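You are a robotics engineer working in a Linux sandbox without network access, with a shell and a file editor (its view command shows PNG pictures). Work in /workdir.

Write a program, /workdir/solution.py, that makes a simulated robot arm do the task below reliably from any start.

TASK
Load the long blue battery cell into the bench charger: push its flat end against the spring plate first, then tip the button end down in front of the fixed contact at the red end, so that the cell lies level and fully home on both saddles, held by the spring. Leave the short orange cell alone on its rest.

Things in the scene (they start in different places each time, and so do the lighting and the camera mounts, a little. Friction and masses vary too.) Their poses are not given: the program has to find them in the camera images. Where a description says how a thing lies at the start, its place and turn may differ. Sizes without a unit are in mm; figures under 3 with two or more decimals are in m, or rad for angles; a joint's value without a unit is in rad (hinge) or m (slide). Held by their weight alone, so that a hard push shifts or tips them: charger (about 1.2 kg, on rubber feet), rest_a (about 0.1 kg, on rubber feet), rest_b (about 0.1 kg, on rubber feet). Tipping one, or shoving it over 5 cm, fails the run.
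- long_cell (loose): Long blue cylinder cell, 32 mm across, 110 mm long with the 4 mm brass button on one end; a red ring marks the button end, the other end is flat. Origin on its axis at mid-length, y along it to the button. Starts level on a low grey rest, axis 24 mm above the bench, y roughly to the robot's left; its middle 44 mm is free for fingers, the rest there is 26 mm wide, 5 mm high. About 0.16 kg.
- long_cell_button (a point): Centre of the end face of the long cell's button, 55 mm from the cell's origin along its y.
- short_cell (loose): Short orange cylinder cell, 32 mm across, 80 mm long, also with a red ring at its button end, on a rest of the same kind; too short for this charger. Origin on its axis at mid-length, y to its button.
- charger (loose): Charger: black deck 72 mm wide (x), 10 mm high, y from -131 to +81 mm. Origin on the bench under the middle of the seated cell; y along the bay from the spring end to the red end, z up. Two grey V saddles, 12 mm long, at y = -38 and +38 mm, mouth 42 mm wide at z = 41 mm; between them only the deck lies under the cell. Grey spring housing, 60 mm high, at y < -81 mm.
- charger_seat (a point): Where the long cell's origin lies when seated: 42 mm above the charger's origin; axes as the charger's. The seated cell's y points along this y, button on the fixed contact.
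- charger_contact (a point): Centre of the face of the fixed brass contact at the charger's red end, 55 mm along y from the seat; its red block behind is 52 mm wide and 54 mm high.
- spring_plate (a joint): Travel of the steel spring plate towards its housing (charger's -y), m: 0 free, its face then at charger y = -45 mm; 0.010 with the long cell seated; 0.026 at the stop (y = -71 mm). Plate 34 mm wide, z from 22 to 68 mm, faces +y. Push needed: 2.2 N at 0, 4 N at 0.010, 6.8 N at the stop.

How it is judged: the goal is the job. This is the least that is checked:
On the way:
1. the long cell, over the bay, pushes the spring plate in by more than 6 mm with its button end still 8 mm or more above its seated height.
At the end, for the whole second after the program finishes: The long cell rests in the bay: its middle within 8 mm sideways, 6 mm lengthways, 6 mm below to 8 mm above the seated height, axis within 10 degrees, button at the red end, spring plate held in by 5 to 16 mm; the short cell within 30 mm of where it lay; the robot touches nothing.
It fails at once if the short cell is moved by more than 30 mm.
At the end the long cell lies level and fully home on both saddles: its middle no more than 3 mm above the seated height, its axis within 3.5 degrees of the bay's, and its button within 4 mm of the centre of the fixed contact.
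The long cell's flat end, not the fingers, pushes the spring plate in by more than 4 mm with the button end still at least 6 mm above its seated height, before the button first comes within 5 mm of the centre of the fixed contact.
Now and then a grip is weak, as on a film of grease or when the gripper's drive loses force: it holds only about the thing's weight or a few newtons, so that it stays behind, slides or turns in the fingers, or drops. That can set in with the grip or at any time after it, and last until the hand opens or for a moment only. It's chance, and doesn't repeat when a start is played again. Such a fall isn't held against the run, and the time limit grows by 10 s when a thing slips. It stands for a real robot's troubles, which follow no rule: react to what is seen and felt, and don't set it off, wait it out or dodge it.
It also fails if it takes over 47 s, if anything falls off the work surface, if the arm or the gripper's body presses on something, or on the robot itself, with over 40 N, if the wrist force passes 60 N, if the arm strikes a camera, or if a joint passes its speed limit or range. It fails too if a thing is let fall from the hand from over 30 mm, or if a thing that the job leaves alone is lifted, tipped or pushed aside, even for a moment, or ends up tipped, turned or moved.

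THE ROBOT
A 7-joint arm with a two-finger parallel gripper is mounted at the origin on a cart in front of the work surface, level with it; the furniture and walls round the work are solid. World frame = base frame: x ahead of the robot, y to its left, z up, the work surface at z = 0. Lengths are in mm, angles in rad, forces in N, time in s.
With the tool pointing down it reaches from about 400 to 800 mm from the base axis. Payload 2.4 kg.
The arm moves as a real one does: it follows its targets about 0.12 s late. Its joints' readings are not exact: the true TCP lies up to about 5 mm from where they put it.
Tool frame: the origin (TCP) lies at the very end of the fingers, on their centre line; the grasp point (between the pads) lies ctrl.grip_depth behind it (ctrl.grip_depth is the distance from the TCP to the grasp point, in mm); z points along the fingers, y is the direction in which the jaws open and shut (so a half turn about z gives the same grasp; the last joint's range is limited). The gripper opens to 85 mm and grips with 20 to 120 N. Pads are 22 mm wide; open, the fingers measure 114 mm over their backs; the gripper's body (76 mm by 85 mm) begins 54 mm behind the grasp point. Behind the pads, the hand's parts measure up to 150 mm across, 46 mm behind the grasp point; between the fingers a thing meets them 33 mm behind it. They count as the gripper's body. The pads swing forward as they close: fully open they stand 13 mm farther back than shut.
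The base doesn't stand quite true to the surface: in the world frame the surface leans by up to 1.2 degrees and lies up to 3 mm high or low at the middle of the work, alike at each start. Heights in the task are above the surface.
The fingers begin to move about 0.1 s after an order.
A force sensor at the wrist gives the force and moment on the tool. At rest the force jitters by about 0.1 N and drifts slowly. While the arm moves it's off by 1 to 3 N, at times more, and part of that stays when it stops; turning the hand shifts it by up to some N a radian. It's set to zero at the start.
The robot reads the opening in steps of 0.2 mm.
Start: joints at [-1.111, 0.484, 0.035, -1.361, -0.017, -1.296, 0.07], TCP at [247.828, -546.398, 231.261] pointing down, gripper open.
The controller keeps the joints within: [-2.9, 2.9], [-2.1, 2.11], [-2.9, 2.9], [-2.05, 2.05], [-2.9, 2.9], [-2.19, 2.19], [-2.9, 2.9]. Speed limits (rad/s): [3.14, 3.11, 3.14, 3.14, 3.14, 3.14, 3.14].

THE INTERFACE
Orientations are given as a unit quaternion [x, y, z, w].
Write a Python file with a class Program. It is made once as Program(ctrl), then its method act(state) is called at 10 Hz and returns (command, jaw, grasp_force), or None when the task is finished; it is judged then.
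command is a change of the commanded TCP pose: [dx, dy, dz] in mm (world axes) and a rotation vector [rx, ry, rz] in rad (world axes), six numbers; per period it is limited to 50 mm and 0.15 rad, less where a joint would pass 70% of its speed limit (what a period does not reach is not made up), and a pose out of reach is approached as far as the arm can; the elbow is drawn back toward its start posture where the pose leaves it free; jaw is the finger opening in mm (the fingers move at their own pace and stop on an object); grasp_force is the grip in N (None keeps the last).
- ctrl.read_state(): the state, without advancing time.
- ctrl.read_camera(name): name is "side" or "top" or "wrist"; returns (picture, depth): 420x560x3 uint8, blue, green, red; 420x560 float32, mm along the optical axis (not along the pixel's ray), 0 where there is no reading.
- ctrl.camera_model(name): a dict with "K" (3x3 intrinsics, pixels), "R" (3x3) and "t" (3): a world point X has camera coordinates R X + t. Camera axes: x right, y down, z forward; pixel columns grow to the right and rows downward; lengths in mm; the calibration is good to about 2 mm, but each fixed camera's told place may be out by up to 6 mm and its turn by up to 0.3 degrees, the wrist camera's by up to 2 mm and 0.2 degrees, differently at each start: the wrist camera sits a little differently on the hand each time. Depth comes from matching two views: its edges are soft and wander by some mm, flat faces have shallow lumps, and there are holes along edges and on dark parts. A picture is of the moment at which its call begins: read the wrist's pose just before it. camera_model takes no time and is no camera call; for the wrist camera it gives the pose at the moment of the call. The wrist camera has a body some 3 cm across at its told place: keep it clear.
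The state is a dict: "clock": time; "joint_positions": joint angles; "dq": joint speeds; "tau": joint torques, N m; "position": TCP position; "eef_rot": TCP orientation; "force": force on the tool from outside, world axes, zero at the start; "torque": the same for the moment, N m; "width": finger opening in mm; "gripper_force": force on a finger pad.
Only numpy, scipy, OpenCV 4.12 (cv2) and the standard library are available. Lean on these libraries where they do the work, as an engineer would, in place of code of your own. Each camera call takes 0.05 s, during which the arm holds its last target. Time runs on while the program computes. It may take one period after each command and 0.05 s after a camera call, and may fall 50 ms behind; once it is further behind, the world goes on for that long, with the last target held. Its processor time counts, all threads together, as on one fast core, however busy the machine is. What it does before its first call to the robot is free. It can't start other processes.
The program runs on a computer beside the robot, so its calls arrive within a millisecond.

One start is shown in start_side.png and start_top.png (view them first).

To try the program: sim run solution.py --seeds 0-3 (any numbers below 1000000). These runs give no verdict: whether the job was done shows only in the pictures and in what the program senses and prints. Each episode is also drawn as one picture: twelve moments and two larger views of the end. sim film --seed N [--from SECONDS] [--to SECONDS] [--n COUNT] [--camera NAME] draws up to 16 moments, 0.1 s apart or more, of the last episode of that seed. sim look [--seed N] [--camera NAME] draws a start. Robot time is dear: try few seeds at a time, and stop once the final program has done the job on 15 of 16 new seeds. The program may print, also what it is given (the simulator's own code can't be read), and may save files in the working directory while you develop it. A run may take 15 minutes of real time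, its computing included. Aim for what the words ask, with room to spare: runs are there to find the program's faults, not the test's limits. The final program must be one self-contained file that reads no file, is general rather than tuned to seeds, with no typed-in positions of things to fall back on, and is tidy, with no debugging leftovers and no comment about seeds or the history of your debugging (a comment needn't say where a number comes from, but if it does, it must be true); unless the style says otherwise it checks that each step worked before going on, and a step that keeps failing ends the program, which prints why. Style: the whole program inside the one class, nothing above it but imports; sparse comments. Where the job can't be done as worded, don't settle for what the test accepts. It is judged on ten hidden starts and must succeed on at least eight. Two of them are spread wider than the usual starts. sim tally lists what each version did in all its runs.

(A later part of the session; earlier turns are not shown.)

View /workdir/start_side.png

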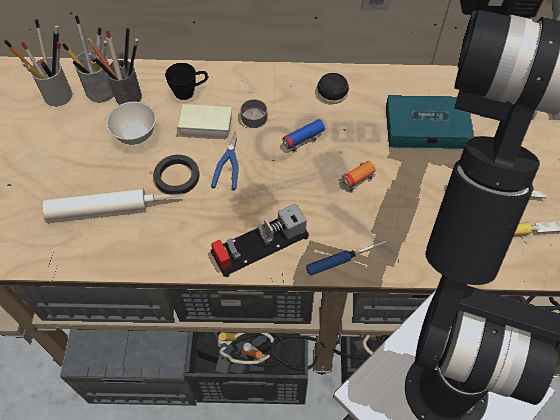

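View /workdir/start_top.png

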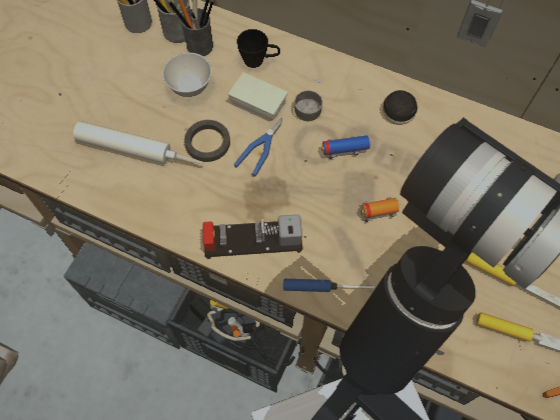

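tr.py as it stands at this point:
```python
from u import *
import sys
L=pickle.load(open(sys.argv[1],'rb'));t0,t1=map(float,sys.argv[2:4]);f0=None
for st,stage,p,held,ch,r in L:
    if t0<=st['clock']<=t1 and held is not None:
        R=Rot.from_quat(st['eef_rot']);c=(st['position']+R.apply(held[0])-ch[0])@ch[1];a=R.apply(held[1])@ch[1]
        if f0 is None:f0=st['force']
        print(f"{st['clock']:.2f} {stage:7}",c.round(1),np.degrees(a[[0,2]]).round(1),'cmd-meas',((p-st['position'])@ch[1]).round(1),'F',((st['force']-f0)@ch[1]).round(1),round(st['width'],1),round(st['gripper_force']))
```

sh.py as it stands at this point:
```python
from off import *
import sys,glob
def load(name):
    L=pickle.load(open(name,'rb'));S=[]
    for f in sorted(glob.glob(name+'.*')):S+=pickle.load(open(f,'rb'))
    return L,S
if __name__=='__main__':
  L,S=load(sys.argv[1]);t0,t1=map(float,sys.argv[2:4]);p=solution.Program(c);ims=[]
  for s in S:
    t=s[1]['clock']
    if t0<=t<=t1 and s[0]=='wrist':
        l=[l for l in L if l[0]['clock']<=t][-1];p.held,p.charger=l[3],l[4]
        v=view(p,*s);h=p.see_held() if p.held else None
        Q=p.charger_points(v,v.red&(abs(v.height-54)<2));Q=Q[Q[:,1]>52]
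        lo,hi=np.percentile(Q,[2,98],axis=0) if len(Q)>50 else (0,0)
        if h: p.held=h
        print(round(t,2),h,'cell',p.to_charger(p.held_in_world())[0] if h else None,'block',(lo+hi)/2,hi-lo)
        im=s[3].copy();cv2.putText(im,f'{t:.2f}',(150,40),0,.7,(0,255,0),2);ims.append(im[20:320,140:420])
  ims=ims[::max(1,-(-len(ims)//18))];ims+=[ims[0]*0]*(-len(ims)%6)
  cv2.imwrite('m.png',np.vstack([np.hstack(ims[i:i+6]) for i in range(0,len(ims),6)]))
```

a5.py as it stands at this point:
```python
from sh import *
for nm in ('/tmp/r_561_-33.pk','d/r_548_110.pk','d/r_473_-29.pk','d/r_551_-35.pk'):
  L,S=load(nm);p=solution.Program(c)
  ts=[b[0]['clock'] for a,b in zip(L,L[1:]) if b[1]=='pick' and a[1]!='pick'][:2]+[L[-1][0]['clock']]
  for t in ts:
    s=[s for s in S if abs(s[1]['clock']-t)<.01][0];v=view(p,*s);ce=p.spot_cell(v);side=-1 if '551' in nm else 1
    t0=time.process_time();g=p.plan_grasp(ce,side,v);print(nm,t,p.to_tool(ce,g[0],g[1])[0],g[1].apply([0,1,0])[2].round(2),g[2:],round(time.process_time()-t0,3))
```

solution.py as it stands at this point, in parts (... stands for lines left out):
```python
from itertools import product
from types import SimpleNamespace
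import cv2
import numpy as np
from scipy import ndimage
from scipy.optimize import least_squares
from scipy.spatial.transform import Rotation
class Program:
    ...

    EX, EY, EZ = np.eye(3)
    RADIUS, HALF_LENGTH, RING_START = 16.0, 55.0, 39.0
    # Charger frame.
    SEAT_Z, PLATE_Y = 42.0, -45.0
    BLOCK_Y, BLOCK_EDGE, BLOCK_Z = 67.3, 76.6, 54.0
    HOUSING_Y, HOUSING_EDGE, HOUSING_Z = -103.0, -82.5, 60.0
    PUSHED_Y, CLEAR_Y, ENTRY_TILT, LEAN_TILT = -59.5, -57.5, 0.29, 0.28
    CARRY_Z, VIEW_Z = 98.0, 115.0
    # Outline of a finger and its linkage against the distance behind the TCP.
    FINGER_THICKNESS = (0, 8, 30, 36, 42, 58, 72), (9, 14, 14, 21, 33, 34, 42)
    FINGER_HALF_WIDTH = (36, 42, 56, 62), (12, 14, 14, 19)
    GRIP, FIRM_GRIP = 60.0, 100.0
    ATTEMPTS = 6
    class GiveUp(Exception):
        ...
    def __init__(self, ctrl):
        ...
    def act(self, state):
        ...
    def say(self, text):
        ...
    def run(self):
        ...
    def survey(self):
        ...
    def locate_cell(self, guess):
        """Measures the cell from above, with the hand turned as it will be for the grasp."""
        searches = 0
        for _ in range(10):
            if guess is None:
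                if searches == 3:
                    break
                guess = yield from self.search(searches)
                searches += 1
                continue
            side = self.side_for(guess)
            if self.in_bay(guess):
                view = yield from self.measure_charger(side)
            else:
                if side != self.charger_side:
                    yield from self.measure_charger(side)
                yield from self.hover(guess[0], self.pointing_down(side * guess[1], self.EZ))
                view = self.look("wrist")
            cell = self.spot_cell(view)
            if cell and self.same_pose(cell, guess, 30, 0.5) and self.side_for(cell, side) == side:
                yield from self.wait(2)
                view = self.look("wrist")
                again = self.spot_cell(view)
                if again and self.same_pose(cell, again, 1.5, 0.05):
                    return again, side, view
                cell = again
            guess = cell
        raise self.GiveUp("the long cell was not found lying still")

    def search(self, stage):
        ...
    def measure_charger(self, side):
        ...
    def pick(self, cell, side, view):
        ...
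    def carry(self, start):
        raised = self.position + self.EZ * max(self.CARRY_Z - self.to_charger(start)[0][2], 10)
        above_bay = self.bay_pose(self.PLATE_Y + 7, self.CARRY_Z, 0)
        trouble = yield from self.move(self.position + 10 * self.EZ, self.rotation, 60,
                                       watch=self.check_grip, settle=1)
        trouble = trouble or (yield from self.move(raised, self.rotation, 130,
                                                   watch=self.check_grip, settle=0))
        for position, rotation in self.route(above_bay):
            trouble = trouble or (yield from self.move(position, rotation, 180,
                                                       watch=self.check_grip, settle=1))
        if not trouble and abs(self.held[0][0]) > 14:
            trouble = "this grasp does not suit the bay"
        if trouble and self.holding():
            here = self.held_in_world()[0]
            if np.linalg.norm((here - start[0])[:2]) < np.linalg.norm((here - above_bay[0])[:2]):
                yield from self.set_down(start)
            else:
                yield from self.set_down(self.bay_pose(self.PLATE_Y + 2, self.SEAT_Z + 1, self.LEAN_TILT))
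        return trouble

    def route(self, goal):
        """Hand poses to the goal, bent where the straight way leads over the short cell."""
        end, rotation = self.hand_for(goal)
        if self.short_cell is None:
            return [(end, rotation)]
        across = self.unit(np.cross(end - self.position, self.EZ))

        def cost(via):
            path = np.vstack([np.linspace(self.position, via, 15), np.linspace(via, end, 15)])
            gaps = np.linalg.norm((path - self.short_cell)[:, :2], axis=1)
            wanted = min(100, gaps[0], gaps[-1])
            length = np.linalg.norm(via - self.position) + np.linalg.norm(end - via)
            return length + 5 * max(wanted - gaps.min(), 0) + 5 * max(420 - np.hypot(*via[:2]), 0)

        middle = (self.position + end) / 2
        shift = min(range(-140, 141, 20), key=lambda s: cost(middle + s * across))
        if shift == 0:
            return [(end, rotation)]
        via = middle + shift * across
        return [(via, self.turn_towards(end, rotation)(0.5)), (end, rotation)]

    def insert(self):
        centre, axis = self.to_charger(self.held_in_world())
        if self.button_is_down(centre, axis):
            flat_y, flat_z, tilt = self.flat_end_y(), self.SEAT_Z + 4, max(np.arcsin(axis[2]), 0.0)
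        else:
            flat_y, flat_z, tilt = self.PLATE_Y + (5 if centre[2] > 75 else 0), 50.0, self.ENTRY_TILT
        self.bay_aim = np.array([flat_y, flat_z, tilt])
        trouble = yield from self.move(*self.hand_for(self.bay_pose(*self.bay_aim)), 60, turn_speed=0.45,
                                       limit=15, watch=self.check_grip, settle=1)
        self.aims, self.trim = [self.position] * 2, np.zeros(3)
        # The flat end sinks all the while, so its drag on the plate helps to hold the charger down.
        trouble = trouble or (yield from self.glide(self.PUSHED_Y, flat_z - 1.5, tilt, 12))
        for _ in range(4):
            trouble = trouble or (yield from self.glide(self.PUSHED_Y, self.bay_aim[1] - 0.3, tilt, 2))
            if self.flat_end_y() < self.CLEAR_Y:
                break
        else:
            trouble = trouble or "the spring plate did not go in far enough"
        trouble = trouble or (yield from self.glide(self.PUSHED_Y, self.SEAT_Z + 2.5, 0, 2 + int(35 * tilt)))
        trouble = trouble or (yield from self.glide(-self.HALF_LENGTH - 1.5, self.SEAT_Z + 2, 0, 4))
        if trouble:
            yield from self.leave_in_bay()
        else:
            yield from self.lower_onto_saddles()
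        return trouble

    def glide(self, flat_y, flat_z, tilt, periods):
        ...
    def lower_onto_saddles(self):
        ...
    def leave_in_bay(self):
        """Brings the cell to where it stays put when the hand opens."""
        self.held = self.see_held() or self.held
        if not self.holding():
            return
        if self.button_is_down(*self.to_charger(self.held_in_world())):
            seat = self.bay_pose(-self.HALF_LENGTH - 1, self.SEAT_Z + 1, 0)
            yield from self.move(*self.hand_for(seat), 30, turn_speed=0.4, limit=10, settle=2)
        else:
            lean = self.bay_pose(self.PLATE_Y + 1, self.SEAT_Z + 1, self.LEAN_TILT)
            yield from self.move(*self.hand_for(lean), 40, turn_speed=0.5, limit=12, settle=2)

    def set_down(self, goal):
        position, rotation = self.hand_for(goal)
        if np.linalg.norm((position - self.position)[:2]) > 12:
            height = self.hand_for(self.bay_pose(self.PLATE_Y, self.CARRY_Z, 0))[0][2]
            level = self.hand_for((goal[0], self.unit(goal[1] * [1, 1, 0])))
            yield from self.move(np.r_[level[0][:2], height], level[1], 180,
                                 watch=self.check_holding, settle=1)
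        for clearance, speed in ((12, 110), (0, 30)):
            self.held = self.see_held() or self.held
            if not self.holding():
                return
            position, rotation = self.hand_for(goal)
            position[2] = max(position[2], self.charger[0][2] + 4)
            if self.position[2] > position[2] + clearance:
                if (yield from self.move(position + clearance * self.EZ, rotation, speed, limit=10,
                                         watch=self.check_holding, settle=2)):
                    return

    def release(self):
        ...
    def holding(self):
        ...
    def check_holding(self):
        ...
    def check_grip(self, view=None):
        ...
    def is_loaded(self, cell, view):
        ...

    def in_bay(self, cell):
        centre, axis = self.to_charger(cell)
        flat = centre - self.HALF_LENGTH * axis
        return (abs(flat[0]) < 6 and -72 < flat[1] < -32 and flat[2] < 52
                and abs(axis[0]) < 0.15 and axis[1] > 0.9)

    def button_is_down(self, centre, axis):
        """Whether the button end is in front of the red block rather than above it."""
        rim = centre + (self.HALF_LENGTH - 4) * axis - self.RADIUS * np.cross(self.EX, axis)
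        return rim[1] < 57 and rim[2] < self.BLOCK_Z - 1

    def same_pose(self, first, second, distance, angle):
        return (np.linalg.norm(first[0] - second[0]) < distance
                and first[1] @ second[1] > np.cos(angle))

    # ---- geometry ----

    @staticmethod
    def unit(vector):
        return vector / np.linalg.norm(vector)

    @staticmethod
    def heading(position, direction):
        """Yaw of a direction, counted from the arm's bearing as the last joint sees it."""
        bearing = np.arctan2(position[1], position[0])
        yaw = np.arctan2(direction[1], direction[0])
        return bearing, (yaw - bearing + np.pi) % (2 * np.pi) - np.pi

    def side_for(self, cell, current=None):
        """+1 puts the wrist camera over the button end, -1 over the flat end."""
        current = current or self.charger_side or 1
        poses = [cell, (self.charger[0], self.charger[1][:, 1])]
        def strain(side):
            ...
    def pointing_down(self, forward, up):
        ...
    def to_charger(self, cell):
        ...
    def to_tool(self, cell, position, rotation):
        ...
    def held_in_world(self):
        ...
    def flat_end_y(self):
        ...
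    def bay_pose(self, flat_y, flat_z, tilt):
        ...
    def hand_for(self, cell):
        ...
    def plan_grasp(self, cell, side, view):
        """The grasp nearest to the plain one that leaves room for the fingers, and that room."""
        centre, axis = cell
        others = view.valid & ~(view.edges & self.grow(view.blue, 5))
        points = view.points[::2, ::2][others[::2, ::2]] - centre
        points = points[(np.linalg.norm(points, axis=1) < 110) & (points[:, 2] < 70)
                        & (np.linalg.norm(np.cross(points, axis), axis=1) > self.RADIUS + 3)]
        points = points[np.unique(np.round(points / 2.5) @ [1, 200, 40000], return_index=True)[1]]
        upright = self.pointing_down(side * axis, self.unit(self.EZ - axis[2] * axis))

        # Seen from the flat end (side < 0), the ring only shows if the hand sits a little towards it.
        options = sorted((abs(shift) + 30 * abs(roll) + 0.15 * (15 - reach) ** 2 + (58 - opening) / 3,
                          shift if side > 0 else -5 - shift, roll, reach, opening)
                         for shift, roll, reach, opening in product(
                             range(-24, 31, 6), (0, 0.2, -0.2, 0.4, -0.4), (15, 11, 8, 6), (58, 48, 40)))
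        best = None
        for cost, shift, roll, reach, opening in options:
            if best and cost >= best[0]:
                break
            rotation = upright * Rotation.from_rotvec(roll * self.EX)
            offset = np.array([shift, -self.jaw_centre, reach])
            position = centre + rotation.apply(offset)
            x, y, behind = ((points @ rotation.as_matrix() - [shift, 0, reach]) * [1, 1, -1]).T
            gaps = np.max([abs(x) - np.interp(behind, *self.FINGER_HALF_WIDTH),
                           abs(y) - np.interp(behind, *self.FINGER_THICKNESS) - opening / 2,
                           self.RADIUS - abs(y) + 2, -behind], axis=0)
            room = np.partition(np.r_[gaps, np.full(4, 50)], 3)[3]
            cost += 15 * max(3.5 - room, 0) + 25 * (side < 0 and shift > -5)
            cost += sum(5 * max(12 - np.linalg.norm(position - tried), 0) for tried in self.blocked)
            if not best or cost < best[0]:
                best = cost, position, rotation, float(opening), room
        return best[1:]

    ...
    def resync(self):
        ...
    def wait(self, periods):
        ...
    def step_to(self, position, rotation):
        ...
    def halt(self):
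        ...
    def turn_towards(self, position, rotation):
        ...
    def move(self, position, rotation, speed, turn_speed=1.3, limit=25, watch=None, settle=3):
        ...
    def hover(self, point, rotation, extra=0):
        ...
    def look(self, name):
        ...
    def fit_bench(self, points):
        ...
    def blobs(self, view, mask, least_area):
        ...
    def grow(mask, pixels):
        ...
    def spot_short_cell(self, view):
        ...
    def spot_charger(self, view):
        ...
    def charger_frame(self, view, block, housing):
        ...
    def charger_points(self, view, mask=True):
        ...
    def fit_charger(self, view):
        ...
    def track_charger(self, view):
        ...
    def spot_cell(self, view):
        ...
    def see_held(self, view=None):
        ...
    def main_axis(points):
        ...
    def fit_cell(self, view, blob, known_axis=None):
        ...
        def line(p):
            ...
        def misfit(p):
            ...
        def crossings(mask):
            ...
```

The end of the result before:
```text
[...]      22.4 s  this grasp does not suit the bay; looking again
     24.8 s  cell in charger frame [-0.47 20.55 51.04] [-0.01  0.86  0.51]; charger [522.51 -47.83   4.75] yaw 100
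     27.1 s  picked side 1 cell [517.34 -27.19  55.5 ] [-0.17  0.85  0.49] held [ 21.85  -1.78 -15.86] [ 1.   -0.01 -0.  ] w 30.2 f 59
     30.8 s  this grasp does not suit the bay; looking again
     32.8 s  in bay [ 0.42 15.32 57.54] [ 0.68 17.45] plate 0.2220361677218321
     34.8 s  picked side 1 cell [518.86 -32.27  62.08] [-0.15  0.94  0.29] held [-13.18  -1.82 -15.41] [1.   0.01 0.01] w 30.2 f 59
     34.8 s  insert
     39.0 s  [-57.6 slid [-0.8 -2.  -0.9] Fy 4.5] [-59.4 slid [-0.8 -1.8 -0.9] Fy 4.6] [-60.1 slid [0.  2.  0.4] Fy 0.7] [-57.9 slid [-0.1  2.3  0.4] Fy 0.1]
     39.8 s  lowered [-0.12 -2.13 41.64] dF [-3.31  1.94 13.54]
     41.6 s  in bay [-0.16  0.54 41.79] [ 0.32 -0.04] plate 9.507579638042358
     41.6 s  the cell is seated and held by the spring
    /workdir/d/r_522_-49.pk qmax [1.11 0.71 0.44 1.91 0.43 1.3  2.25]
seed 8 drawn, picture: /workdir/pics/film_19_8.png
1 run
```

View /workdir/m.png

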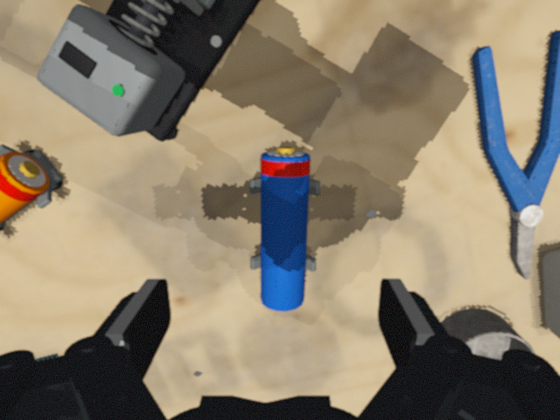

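```bash
cd /workdir; sim film --seed 3 --from 9.1 --to 13 --n 16 --camera side; sim film --seed 8 --from 12.7 --to 16 --n 12 --camera wrist; python3 tr.py d/r_522_-49.pk 12.6 14.5
```

View /workdir/pics/film_18_3.png

View /workdir/pics/part_4_8.png

```text
picture: /workdir/pics/part_3_3.png
picture: /workdir/pics/part_4_8.png
12.60 insert  [-0.1 11.6 65.2] [-0.  16.4] cmd-meas [-0.2 -4.1 -0.2] F [0. 0. 0.] 30.2 59
12.70 insert  [-0.3 10.5 65.1] [-0.1 16.4] cmd-meas [ 0.1 -4.6 -0.3] F [0.2 0.3 0.1] 30.2 59
12.85 insert  [-0.3  8.1 64.9] [-0.  16.4] cmd-meas [ 0.2 -3.8 -0.2] F [0.  0.6 0.3] 30.2 59
12.95 insert  [-0.3  6.8 64.9] [-0.  16.4] cmd-meas [ 0.2 -4.2 -0.3] F [-0.2  1.2  0.3] 30.2 59
13.10 insert  [-0.   3.5 64.8] [ 0.  16.3] cmd-meas [-0.1 -2.5 -0.3] F [-0.3 -2.1  0.9] 32.0 0
13.20 insert  [-1.2 21.  51.3] [-0.3 28.8] cmd-meas [ 0.1 -1.4  0.8] F [-0.3 -2.   0.6] 32.0 0
13.40 insert  [-1.3 19.4 51. ] [-0.1 28.8] cmd-meas [ 0.5 -1.1  3.3] F [-0.7 -2.2  0.7] 32.0 0
13.50 insert  [-0.8 17.5 50.8] [ 0.  27.6] cmd-meas [ 0.2 -0.5  5.3] F [-0.  -3.   0.6] 32.0 0
13.60 insert  [-1.1 16.5 52.1] [ 0.1 25.4] cmd-meas [ 0.7 -0.8  5.5] F [-0.2 -2.3  0.8] 32.0 0
13.70 insert  [-0.7 15.8 54. ] [ 0.  22.8] cmd-meas [ 0.6 -1.4  5.1] F [-0.2 -1.9  0.8] 32.0 0
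13.80 insert  [-0.3 14.7 55.7] [ 0.  20.2] cmd-meas [ 0.3 -1.2  3.8] F [ 0.3 -1.5  1. ] 32.0 0
13.90 insert  [-0.1 13.8 57.1] [ 0.  17.7] cmd-meas [ 0.1 -0.4  1.6] F [ 0.  -1.5  0.9] 32.0 0
14.00 insert  [ 0.2 13.8 58.1] [-0.1 16.3] cmd-meas [-0.2 -0.4  0.2] F [-0.  -1.6  0.8] 32.0 0
14.10 release [ 0.3 13.8 58.2] [-0.  15.9] cmd-meas [-0.3 -0.5  0.1] F [-0.3 -1.5  0.6] 32.0 0
14.20 release [ 0.2 13.1 58.2] [ 0.  15.9] cmd-meas [-0.2  0.2  0. ] F [-0.2 -2.1  0.7] 32.0 0
14.30 release [ 0.  12.5 58.2] [ 0.1 15.8] cmd-meas [-0.   0.7  0. ] F [-0.2 -2.1  1. ] 45.3 0
14.40 release [-0.1 12.4 58.2] [ 0.1 15.8] cmd-meas [ 0.  -0.1  3.1] F [ 0.  -2.1  0.7] 48.0 0
14.50 release [-0.1 12.3 58.4] [ 0.  15.8] cmd-meas [ 0.  -0.3  9.2] F [-0.  -2.   0.5] 48.0 0
```

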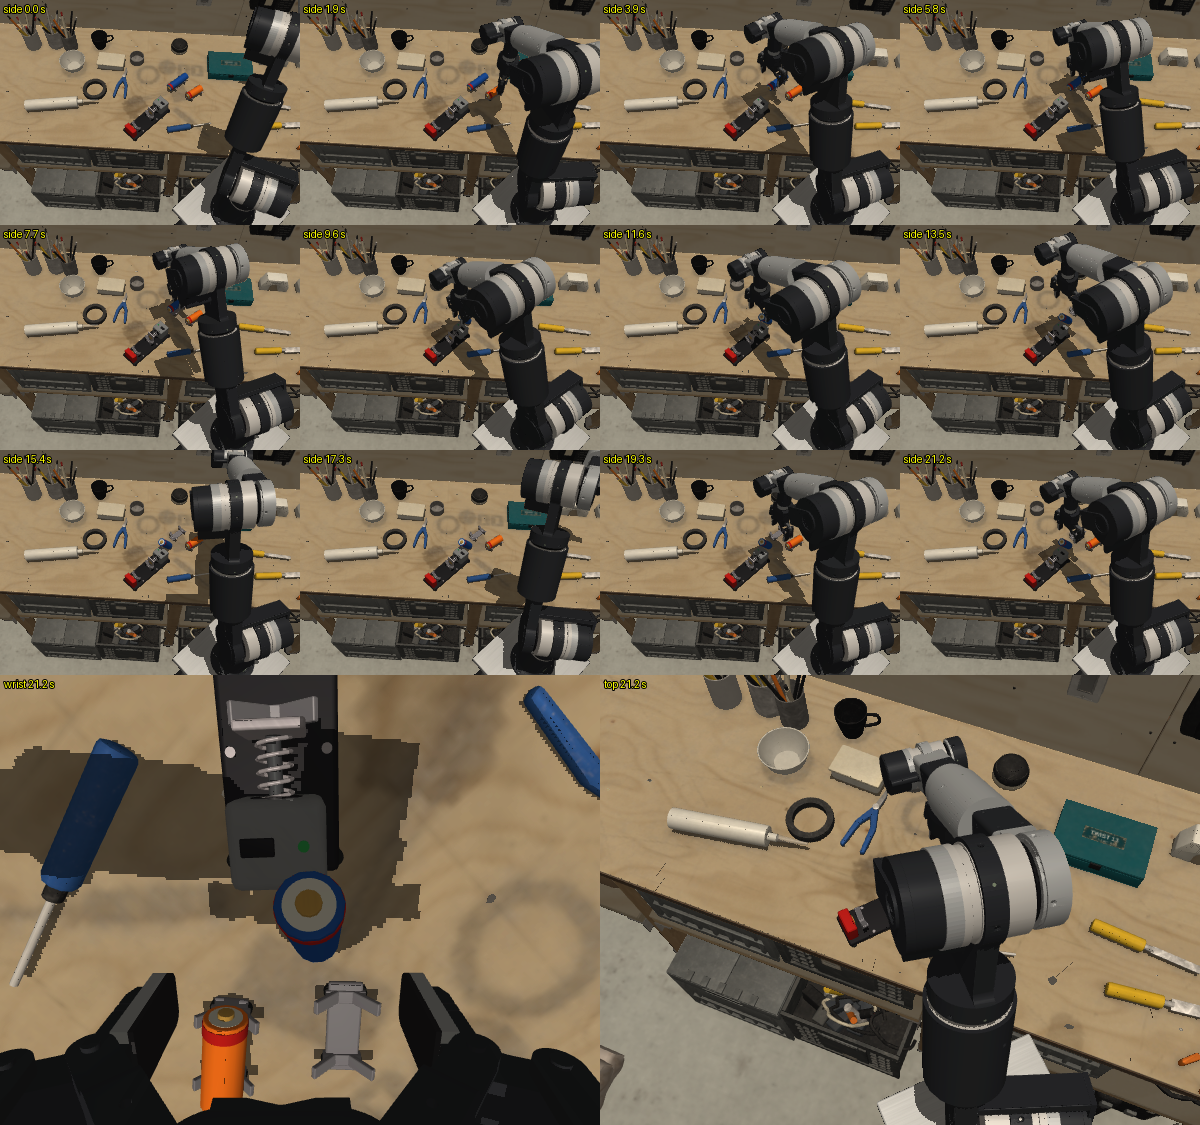

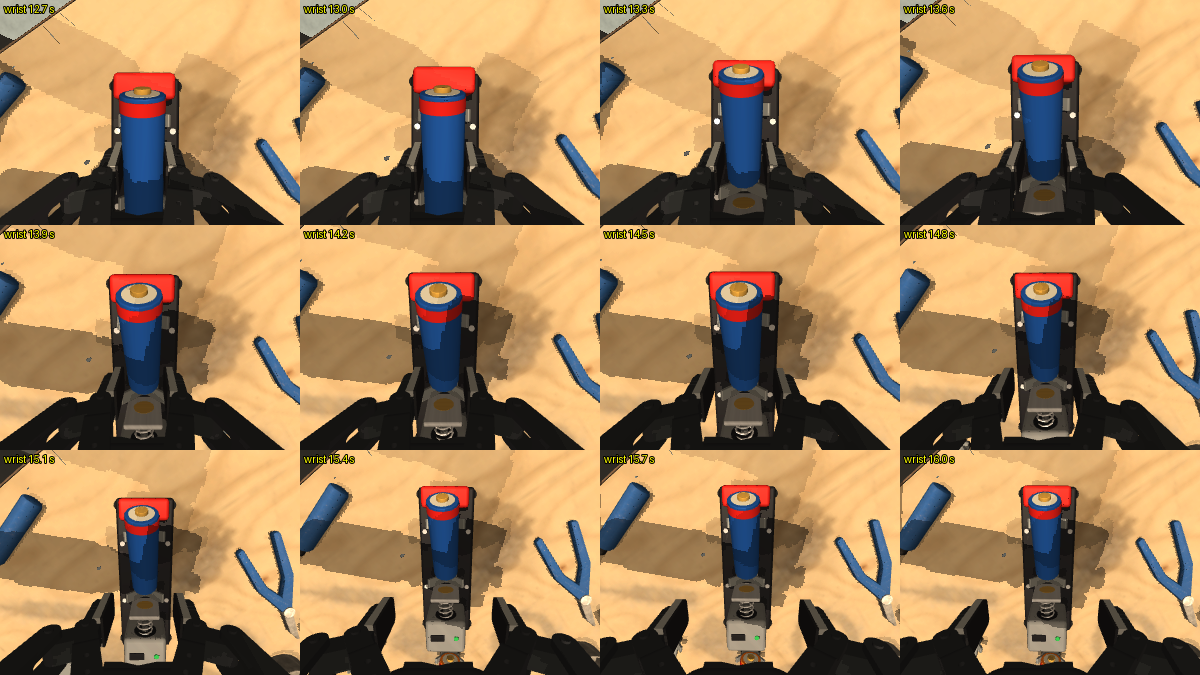

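```bash
cd /workdir; mkdir -p keep; cp d/r_* keep/; cp /tmp/r_561* keep/; python3 - <<'E'
s=open('solution.py').read()
def rep(a,b):
    global s
    assert s.count(a)==1,a
    s=s.replace(a,b)
rep("""        others = view.valid & ~(view.edges & self.grow(view.blue, 5))
""","""        hand = view.valid & (view.points[..., 2] > view.state["position"][2])
        others = view.valid & ~self.grow(hand, 10) & ~(view.edges & self.grow(view.blue, 5))
""")
rep("""            cost += 15 * max(3.5 - room, 0) + 25 * (side < 0 and shift > -5)
""","""            cost += 15 * max(3.5 - room, 0) + 25 * (side < 0 and shift > -5)
            cost += 20 * (not self.suits_bay(side * shift))
""")
rep("if not trouble and abs(self.held[0][0]) > 14:","if not trouble and not self.suits_bay(-self.held[0] @ self.held[1]):")
rep("""    def button_is_down(""","""    @staticmethod
    def suits_bay(grasp_y):
        \"\"\"Whether fingers at this place along the cell stay between the saddles.\"\"\"
        return -14.5 < grasp_y < 19.5

    def button_is_down(""")
rep("""yield from self.set_down(self.bay_pose(self.PLATE_Y + 2, self.SEAT_Z + 1, self.LEAN_TILT))
""","""yield from self.set_down(self.bay_pose(self.PLATE_Y + 4, self.SEAT_Z + 8, self.LEAN_TILT))
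                yield from self.leave_in_bay()
""")
rep("""        self.held = self.see_held() or self.held
        if not self.holding():
            return
        if self.button""","""        view = self.look("wrist")
        self.track_charger(view)
        self.held = self.see_held(view) or self.held
        if not self.holding():
            return
        if self.button""")
rep("""lean = self.bay_pose(self.PLATE_Y + 1, self.SEAT_Z + 1, self.LEAN_TILT)""","""lean = self.bay_pose(self.PLATE_Y - 1.5, self.SEAT_Z + 0.5, self.LEAN_TILT)""")
rep("LEAN_TILT = -59.5, -57.5, 0.29, 0.28","LEAN_TILT = -59.5, -57.5, 0.29, 0.29")
rep("""PUSHED_Y, CLEAR_Y, ENTRY_TILT, LEAN_TILT = -59.5, -57.5, 0.29, 0.29""","""PUSHED_Y, CLEAR_Y, TILT = -59.5, -57.5, 0.29""")
s=s.replace("ENTRY_TILT","TILT").replace("LEAN_TILT","TILT")
open('solution.py','w').write(s)
E
cat > a5.py <<'E'
from sh import *
import glob
for nm in sorted(glob.glob('keep/*.pk')):
  L,S=load(nm);p=solution.Program(c)
  ts=[b[0]['clock'] for a,b in zip(L,L[1:]) if b[1]=='pick' and a[1]!='pick'][:4]
  for t in ts:
    s=[s for s in S if abs(s[1]['clock']-t)<.01][0];v=view(p,*s);ce=p.spot_cell(v);side=-1 if '551' in nm else 1
    t0=time.process_time();g=p.plan_grasp(ce,side,v);print(nm,t,p.to_tool(ce,g[0],g[1])[0],g[1].apply([0,1,0])[2].round(2),g[2:],round(time.process_time()-t0,3))
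E
OMP_NUM_THREADS=1 OPENBLAS_NUM_THREADS=1 python3 a5.py; python3 tr.py keep/r_522_-49.pk 21 23.2
```

```text
keep/r_493_10.pk 4.7 [ -0.  -0. -15.] -0.0 (58.0, np.float64(6.1920688220052185)) 0.02
keep/r_522_-49.pk 4.7 [ -0.  -0. -15.] 0.0 (58.0, np.float64(4.287614454919382)) 0.015
keep/r_522_-49.pk 15.85 [ -0.   0. -11.] -0.0 (58.0, np.float64(6.363973065361083)) 0.017
keep/r_522_-49.pk 24.75 [  0.  -0. -11.] 0.0 (58.0, np.float64(5.570889806340798)) 0.016
keep/r_522_-49.pk 32.75 [ -0.   0. -15.] -0.0 (58.0, np.float64(7.7426871461519475)) 0.015
keep/r_561_-33.pk 4.5 [  0.  -0. -15.] 0.0 (58.0, np.float64(7.22895747984067)) 0.016
keep/r_561_-33.pk 12.0 [ 0.  0. -6.] 0.2 (40.0, np.float64(2.336146291230591)) 0.458
keep/r_561_-33.pk 15.3 [-18.  -0.  -6.] 0.2 (40.0, np.float64(3.619760704793851)) 0.475
keep/r_561_-33.pk 18.7 [ 0. -0. -6.] 0.2 (40.0, np.float64(2.908338943547058)) 0.33
keep/r_562_-33.pk 4.5 [  0.  -0. -15.] 0.0 (58.0, np.float64(7.22895747984067)) 0.016
keep/r_562_-33.pk 12.1 [-0.  0. -6.] 0.2 (40.0, np.float64(2.113982897892761)) 0.345
21.05 carry   [-2.1 17.3 80.9] [-0.4 14.3] cmd-meas [ 1.5  1.6 -8.3] F [0. 0. 0.] 29.9 60
21.15 carry   [-2.2 16.8 73.8] [-0.3 19.7] cmd-meas [ 1.5  2.4 -5.7] F [ 0.6 -1.1  0.2] 29.9 60
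21.25 carry   [-2.5 16.2 67.8] [-0.2 24. ] cmd-meas [ 1.6  3.3 -2.7] F [ 0.8 -1.6  0.2] 29.9 60
21.35 carry   [-2.6 16.2 63.7] [-0.1 26.9] cmd-meas [1.8 3.3 0.2] F [ 0.6 -0.5 -0.4] 29.9 60
21.45 carry   [-2.5 16.9 61.7] [-0.2 28.4] cmd-meas [1.7 2.7 1.5] F [ 0.6 -1.  -0.1] 29.9 60
21.55 carry   [-2.  18.3 61.9] [-0.6 28.9] cmd-meas [ 1.2  1.4 -0.1] F [ 0.6 -0.8  0.6] 29.9 60
21.70 carry   [-1.6 19.1 62.3] [-0.7 29. ] cmd-meas [ 0.8  0.6 -2.9] F [ 0.3 -0.9  0.3] 29.9 60
21.80 carry   [-1.6 19.5 62. ] [-0.8 29. ] cmd-meas [ 0.7  0.2 -5. ] F [ 0.4 -0.9  0.7] 29.9 60
21.90 carry   [-1.1 19.5 59.9] [-0.8 29. ] cmd-meas [ 0.2  0.3 -5.3] F [ 0.2 -0.9  0.6] 29.9 60
22.00 carry   [-0.7 19.4 57.3] [-0.7 29. ] cmd-meas [-0.3  0.3 -5.1] F [ 0.9 -0.6  0.4] 29.9 60
22.10 carry   [-0.5 19.3 54.7] [-0.6 29. ] cmd-meas [-0.4  0.5 -3.7] F [ 0.2 -1.   0.4] 29.9 60
22.20 carry   [-1.  19.5 52.2] [-0.5 29. ] cmd-meas [ 0.   0.3 -1.2] F [ 0.5 -1.3  0.4] 29.9 60
22.30 carry   [-1.4 19.7 50.6] [-0.5 29. ] cmd-meas [0.4 0.1 0.3] F [ 0.5 -0.9  0.4] 29.9 60
22.40 release [-1.4 19.7 50.4] [-0.5 29. ] cmd-meas [0.4 0.1 0.5] F [ 0.7 -0.9  0.9] 29.9 60
22.50 release [-1.3 19.7 50.4] [-0.5 29. ] cmd-meas [0.3 0.1 0.6] F [ 0.7 -0.9  0.8] 29.9 60
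22.60 release [-1.4 19.7 50.4] [-0.5 29. ] cmd-meas [0.4 0.1 0.6] F [ 0.9 -0.7  1.8] 43.2 0
22.70 release [-1.5 19.7 50.4] [-0.5 29. ] cmd-meas [ 0.  -1.6  2.7] F [ 0.8 -0.8  1.6] 48.0 0
22.80 release [-1.5 19.7 50.4] [-0.5 29. ] cmd-meas [ 0.1 -4.8  8.1] F [ 0.8 -0.8  1.8] 48.0 0
22.90 release [-2.5 20.1 51.8] [-0.5 29.1] cmd-meas [ 1.1 -9.9 14.7] F [ 0.5 -0.6  1.3] 48.0 0
23.00 release [-2.1 17.8 57.2] [-0.5 29.2] cmd-meas [  0.8 -13.9  20. ] F [ 0.6 -0.3  0.7] 48.0 0
23.10 release [-1.2 12.8 65.7] [-0.6 29.1] cmd-meas [ -0.  -13.8  19.5] F [ 0.5 -0.7  1.6] 48.0 0
23.20 release [-0.8  5.7 76.1] [-0.6 29. ] cmd-meas [-0.3 -9.9 14.6] F [ 0.8 -0.6  1.7] 48.0 0
```

```bash
cd /workdir; rm d/r_*; python3 - <<'E'
s=open('solution.py').read()
a=s.index("        if not trouble and not self.suits_bay");b=s.index("    def route(")
s=s[:a]+'''        if not trouble and self.suits_bay(-self.held[0] @ self.held[1]):
            return None
        if self.holding():
            here = self.held_in_world()[0]
            back, onward = (np.linalg.norm((here - pose[0])[:2]) for pose in (start, above_bay))
            if trouble and back < onward:
                yield from self.set_down(start)
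            else:
                yield from self.set_down(self.bay_pose(self.PLATE_Y + 4, self.SEAT_Z + 8, self.TILT))
                yield from self.leave_in_bay()
        return trouble or "this grasp does not suit the bay"

'''+s[b:]
open('solution.py','w').write(s)
E
python3 mk.py t.py; sim run t.py --seeds 10-17 | cut -c1-200
```

```text
seed 10: ran (20.35 s)
  peaks (forces smoothed over 0.04 s; joint_speed as a share of its limit): {'wrist_N': 12.56, 'joint_speed': 0.38}
  printed:
      4.7 s  cell in charger frame [  28.62 -341.49   25.6 ] [-0.42  0.91 -0.01]; charger [578.64  53.53   3.47] yaw 78
      6.8 s  picked side 1 cell [ 532.51 -285.97   29.85] [-0.21  0.98 -0.02] held [ -0.22  -2.21 -14.21] [ 1.   -0.01  0.  ] w 30.2 f 59
     11.4 s  insert
     16.3 s  [-57.3 slid [ 0.1 -1.6 -0.9] Fy 4.8] [-59.2 slid [ 0.1 -1.6 -1. ] Fy 5.4] [-59.9 slid [-0.4  1.7  0.3] Fy -0.7] [-58.5 slid [-0.5  1.8  0.3] Fy -0.9]
     17.1 s  lowered [ 0.27 -0.65 41.75] dF [-3.47 -2.   12.79]
     19.0 s  in bay [-0.38  0.2  41.86] [-0.33  0.17] plate 9.511395471247475
     19.0 s  the cell is seated and held by the spring
    /workdir/d/r_579_53.pk qmax [1.11 0.71 0.47 1.87 0.29 1.3  2.17]
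seed 11: ran (20.2 s)
  peaks (forces smoothed over 0.04 s; joint_speed as a share of its limit): {'wrist_N': 9.47, 'joint_speed': 0.34}
  printed:
      4.5 s  cell in charger frame [ -77.3  -317.47   25.51] [-0.12  0.99 -0.  ]; charger [529.72 -61.57   3.98] yaw 73
      6.8 s  picked side 1 cell [ 364.63 -343.68   27.85] [ 0.17  0.99 -0.01] held [ -0.19  -0.32 -14.48] [ 1.    0.01 -0.  ] w 30.2 f 59
     11.3 s  insert
     16.2 s  [-57.3 slid [-0.5 -1.5 -1.2] Fy 5.1] [-59.5 slid [-0.5 -1.6 -1.2] Fy 5.4] [-59.9 slid [-0.3  1.8  0.6] Fy -0.3] [-58.4 slid [-0.5  2.1  0.6] Fy -0.0]
     17.0 s  lowered [ 0.17 -1.21 41.92] dF [-3.63 -1.69  9.62]
     18.9 s  in bay [-0.15  0.38 41.88] [-0.33 -0.05] plate 10.118365204168008
     18.9 s  the cell is seated and held by the spring
    /workdir/d/r_530_-62.pk qmax [1.11 0.59 0.42 1.88 0.32 1.3  2.1 ]
seed 12: ran (33.51 s, 0.06 s of it while the program computed)
  peaks (forces smoothed over 0.04 s; joint_speed as a share of its limit): {'wrist_N': 12.94, 'joint_speed': 0.33}
  printed:
      4.6 s  cell in charger frame [ -59.27 -312.93   25.77] [-0.16  0.99 -0.  ]; charger [614.6  157.42   5.11] yaw 78
      7.0 s  picked side 1 cell [ 493.47 -137.25   29.64] [ 0.04  1.   -0.01] held [ -0.36  -1.23 -14.43] [1. 0. 0.] w 30.2 f 59
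     11.3 s  insert
     14.5 s  [-57.2 slid [ 0.  -2.  -0.2] Fy 4.1] [-59.4 slid [ 0.2 -2.  -0.2] Fy 4.2] [-58.7 slid [0.  0.2 0. ] Fy 0.1]
     15.3 s  the cell slipped; looking again
     17.2 s  in bay [ 0.71 13.51 57.33] [ 1.19 16.96] plate 0.4800491961080837
     19.3 s  picked side 1 cell [617.22 171.15  62.23] [0.2  0.93 0.3 ] held [ -1.68  -1.17 -15.8 ] [1. 0. 0.] w 30.2 f 59
     19.3 s  insert
     20.6 s  [-45.1 slid [-0.3 -2.   0.1] Fy 2.3]
     21.1 s  the cell slipped; looking again
     23.1 s  in bay [ 0.14 11.63 57.05] [ 0.71 16.58] plate 0.5633689755105991
     25.1 s  picked side 1 cell [616.35 169.53  61.92] [0.19 0.94 0.29] held [ -1.12  -1.09 -15.82] [ 1. -0. -0.] w 30.2 f 59
     25.1 s  insert
     29.4 s  [-58.1 slid [ 0.  -2.6  0.1] Fy 4.6] [-59.6 slid [-0.1 -2.7  0. ] Fy 4.6] [-60.4 slid [-0.5  2.2 -0.2] Fy -0.2] [-58.7 slid [-0.5  2.4 -0.3] Fy -0.6]
     30.2 s  lowered [ 0.07 -1.01 41.79] dF [-3.27 -0.57 10.83]
     32.1 s  in bay [-0.18  0.67 41.96] [0.19 0.13] plate 9.327289408561185
     32.1 s  the cell is seated and held by the spring
    /workdir/d/r_615_157.pk qmax [1.11 0.76 0.52 1.88 0.31 1.3  1.72]
seed 13: ran (19.95 s)
  peaks (forces smoothed over 0.04 s; joint_speed as a share of its limit): {'wrist_N': 10.82, 'joint_speed': 0.22}
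  printed:
      4.5 s  cell in charger frame [ -38.46 -269.62   25.95] [ 0.05  1.   -0.  ]; charger [613.47  43.32   4.78] yaw 81
      6.8 s  picked side 1 cell [ 534.79 -217.49   29.91] [ 0.19  0.98 -0.  ] held [ -0.25   0.01 -14.83] [ 1.  0. -0.] w 30.2 f 59
     11.0 s  insert
     15.9 s  [-57.2 slid [-0.6 -1.7 -0.2] Fy 4.4] [-59.4 slid [-0.4 -1.8 -0.2] Fy 5.0] [-60.1 slid [-0.4  1.9  0.2] Fy 0.8] [-58.1 slid [-0.3  1.9  0.2] Fy 0.0]
     16.8 s  lowered [-0.15 -1.28 41.81] dF [-4.41 -0.84 11.11]
     18.6 s  in bay [-0.05  0.06 42.05] [-0.37  0.03] plate 10.219279723487794
     18.6 s  the cell is seated and held by the spring
    /workdir/d/r_613_43.pk qmax [1.11 0.71 0.48 1.82 0.26 1.3  1.67]
seed 14: ran (21.25 s)
  peaks (forces smoothed over 0.04 s; joint_speed as a share of its limit): {'wrist_N': 9.73, 'joint_speed': 0.22}
  printed:
      5.2 s  cell in charger frame [ -49.89 -426.15   25.53] [ 0.08  1.   -0.01]; charger [543.99  88.2    3.56] yaw 98
      7.2 s  picked side 1 cell [ 555.29 -340.54   31.77] [-0.07  1.   -0.01] held [ -0.11  -0.55 -14.53] [ 1.  0. -0.] w 30.2 f 59
     12.4 s  insert
     17.3 s  [-57.4 slid [-0.3 -1.6 -0.9] Fy 4.3] [-59.6 slid [-0.2 -1.6 -0.9] Fy 5.1] [-60.3 slid [-0.   1.9  0.4] Fy -0.0] [-58.0 slid [-0.1  2.1  0.4] Fy -0.4]
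     18.1 s  lowered [-0.08 -2.08 41.79] dF [-3.47  0.35  8.18]
     19.9 s  in bay [-0.35  0.54 41.88] [-0.03 -0.12] plate 9.517479457691252
     19.9 s  the cell is seated and held by the spring
    /workdir/d/r_544_88.pk qmax [1.11 0.8  0.48 1.94 0.27 1.3  2.09]
seed 15: ran (19.9 s)
  peaks (forces smoothed over 0.04 s; joint_speed as a share of its limit): {'wrist_N': 12.55, 'joint_speed': 0.35}
  printed:
      4.5 s  cell in charger frame [  50.45 -319.39   24.53] [-0.22  0.98 -0.  ]; charger [536.82  84.01   3.86] yaw 74
      6.5 s  picked side 1 cell [ 496.95 -236.73   30.22] [ 0.06  1.   -0.01] held [  0.3   -2.83 -14.42] [1. 0. 0.] w 30.2 f 59
     10.9 s  insert
     15.8 s  [-57.2 slid [ 0.3 -2.  -0.3] Fy 4.4] [-59.3 slid [ 0.5 -2.1 -0.3] Fy 4.8] [-59.9 slid [-0.8  2.2  0.1] Fy 0.0] [-58.7 slid [-0.9  2.5  0. ] Fy -0.1]
     16.7 s  lowered [-0.06 -0.65 41.66] dF [-3.63 -2.36 13.87]
     18.6 s  in bay [-0.19  0.27 41.94] [-0.16  0.12] plate 10.08850669694717
     18.6 s  the cell is seated and held by the spring
    /workdir/d/r_537_84.pk qmax [1.11 0.63 0.46 1.96 0.32 1.3  1.87]
seed 16: ran (26.45 s)
  peaks (forces smoothed over 0.04 s; joint_speed as a share of its limit): {'wrist_N': 12.94, 'joint_speed': 0.4}
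  printed:
      4.7 s  cell in charger frame [ -58.48 -344.06   25.26] [-0.43  0.9  -0.  ]; charger [564.39  64.35   6.31] yaw 84
      6.8 s  picked side 1 cell [ 472.12 -272.21   31.71] [-0.34  0.94 -0.02] held [  0.09  -1.18 -13.75] [1. 0. 0.] w 30.0 f 59
     11.4 s  insert
     13.6 s  [-48.2 slid [-0.6 -1.8 -1.4] Fy 2.9]
     14.2 s  the cell slipped; looking again
     16.1 s  in bay [-0.16 14.65 57.17] [-0.03 17.03] plate -0.3407564855768044
     18.1 s  picked side 1 cell [564.31  79.57  63.22] [0.08 0.95 0.29] held [ -2.06  -1.23 -14.7 ] [1.   0.01 0.  ] w 30.2 f 59
     18.1 s  insert
     22.4 s  [-57.9 slid [-0.6 -2.3 -1.4] Fy 4.5] [-59.4 slid [-0.5 -2.3 -1.3] Fy 4.7] [-59.9 slid [-0.2  2.3  0.2] Fy 0.2] [-58.6 slid [-0.2  2.5  0.2] Fy -0.8]
     23.2 s  lowered [-0.17 -0.73 41.63] dF [-3.03  0.41 13.37]
     25.1 s  in bay [-0.11  0.4  41.69] [0.17 0.15] plate 9.313411643855886
     25.1 s  the cell is seated and held by the spring
    /workdir/d/r_565_64.pk qmax [1.11 0.65 0.48 1.88 0.31 1.3  2.35]
seed 17: ran (24.85 s)
  peaks (forces smoothed over 0.04 s; joint_speed as a share of its limit): {'wrist_N': 9.19, 'joint_speed': 0.29}
  printed:
      4.6 s  cell in charger frame [   0.47 -308.46   25.27] [-0.1   0.99 -0.01]; charger [557.41  77.16   5.04] yaw 77
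      7.0 s  picked side 1 cell [ 485.44 -222.77   30.5 ] [ 0.13  0.99 -0.01] held [ -0.42  -1.31 -14.29] [1. 0. 0.] w 30.2 f 59
      7.7 s  the cell slipped; looking again
      9.7 s  cell in charger frame [   0.19 -308.81   25.13] [-0.1   0.99 -0.01]; charger [557.41  77.16   5.04] yaw 77
     11.7 s  picked side 1 cell [ 485.09 -223.05   30.35] [ 0.13  0.99 -0.01] held [  0.4   -1.29 -15.  ] [1. 0. 0.] w 30.2 f 59
     16.1 s  insert
     21.0 s  [-57.6 slid [-0.5 -2.3 -0.3] Fy 4.8] [-59.9 slid [-0.2 -2.4 -0.3] Fy 5.4] [-60.4 slid [-0.7 -5.5 -0.3] Fy -0.7] [-55.7 slid [-1.1 -9.5 -0.3] Fy -2.6]
     21.6 s  lowered [ 0.28  0.26 42.05] dF [-1.69 -4.97  8.19]
     23.5 s  in bay [ 0.45  0.13 42.14] [-0.07 -0.02] plate 9.672615344266376
     23.5 s  the cell is seated and held by the spring
    /workdir/d/r_554_66.pk qmax [1.11 0.63 0.46 1.92 0.31 1.3  1.81]
seed 10 drawn, picture: /workdir/pics/film_27_10.png
seed 11 drawn, picture: /workdir/pics/film_27_11.png
seed 12 drawn, picture: /workdir/pics/film_27_12.png
seed 13 drawn, picture: /workdir/pics/film_27_13.png
seed 14 drawn, picture: /workdir/pics/film_27_14.png
seed 15 drawn, picture: /workdir/pics/film_27_15.png
seed 16 drawn, picture: /workdir/pics/film_27_16.png
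seed 17 drawn, picture: /workdir/pics/film_27_17.png
8 run
```

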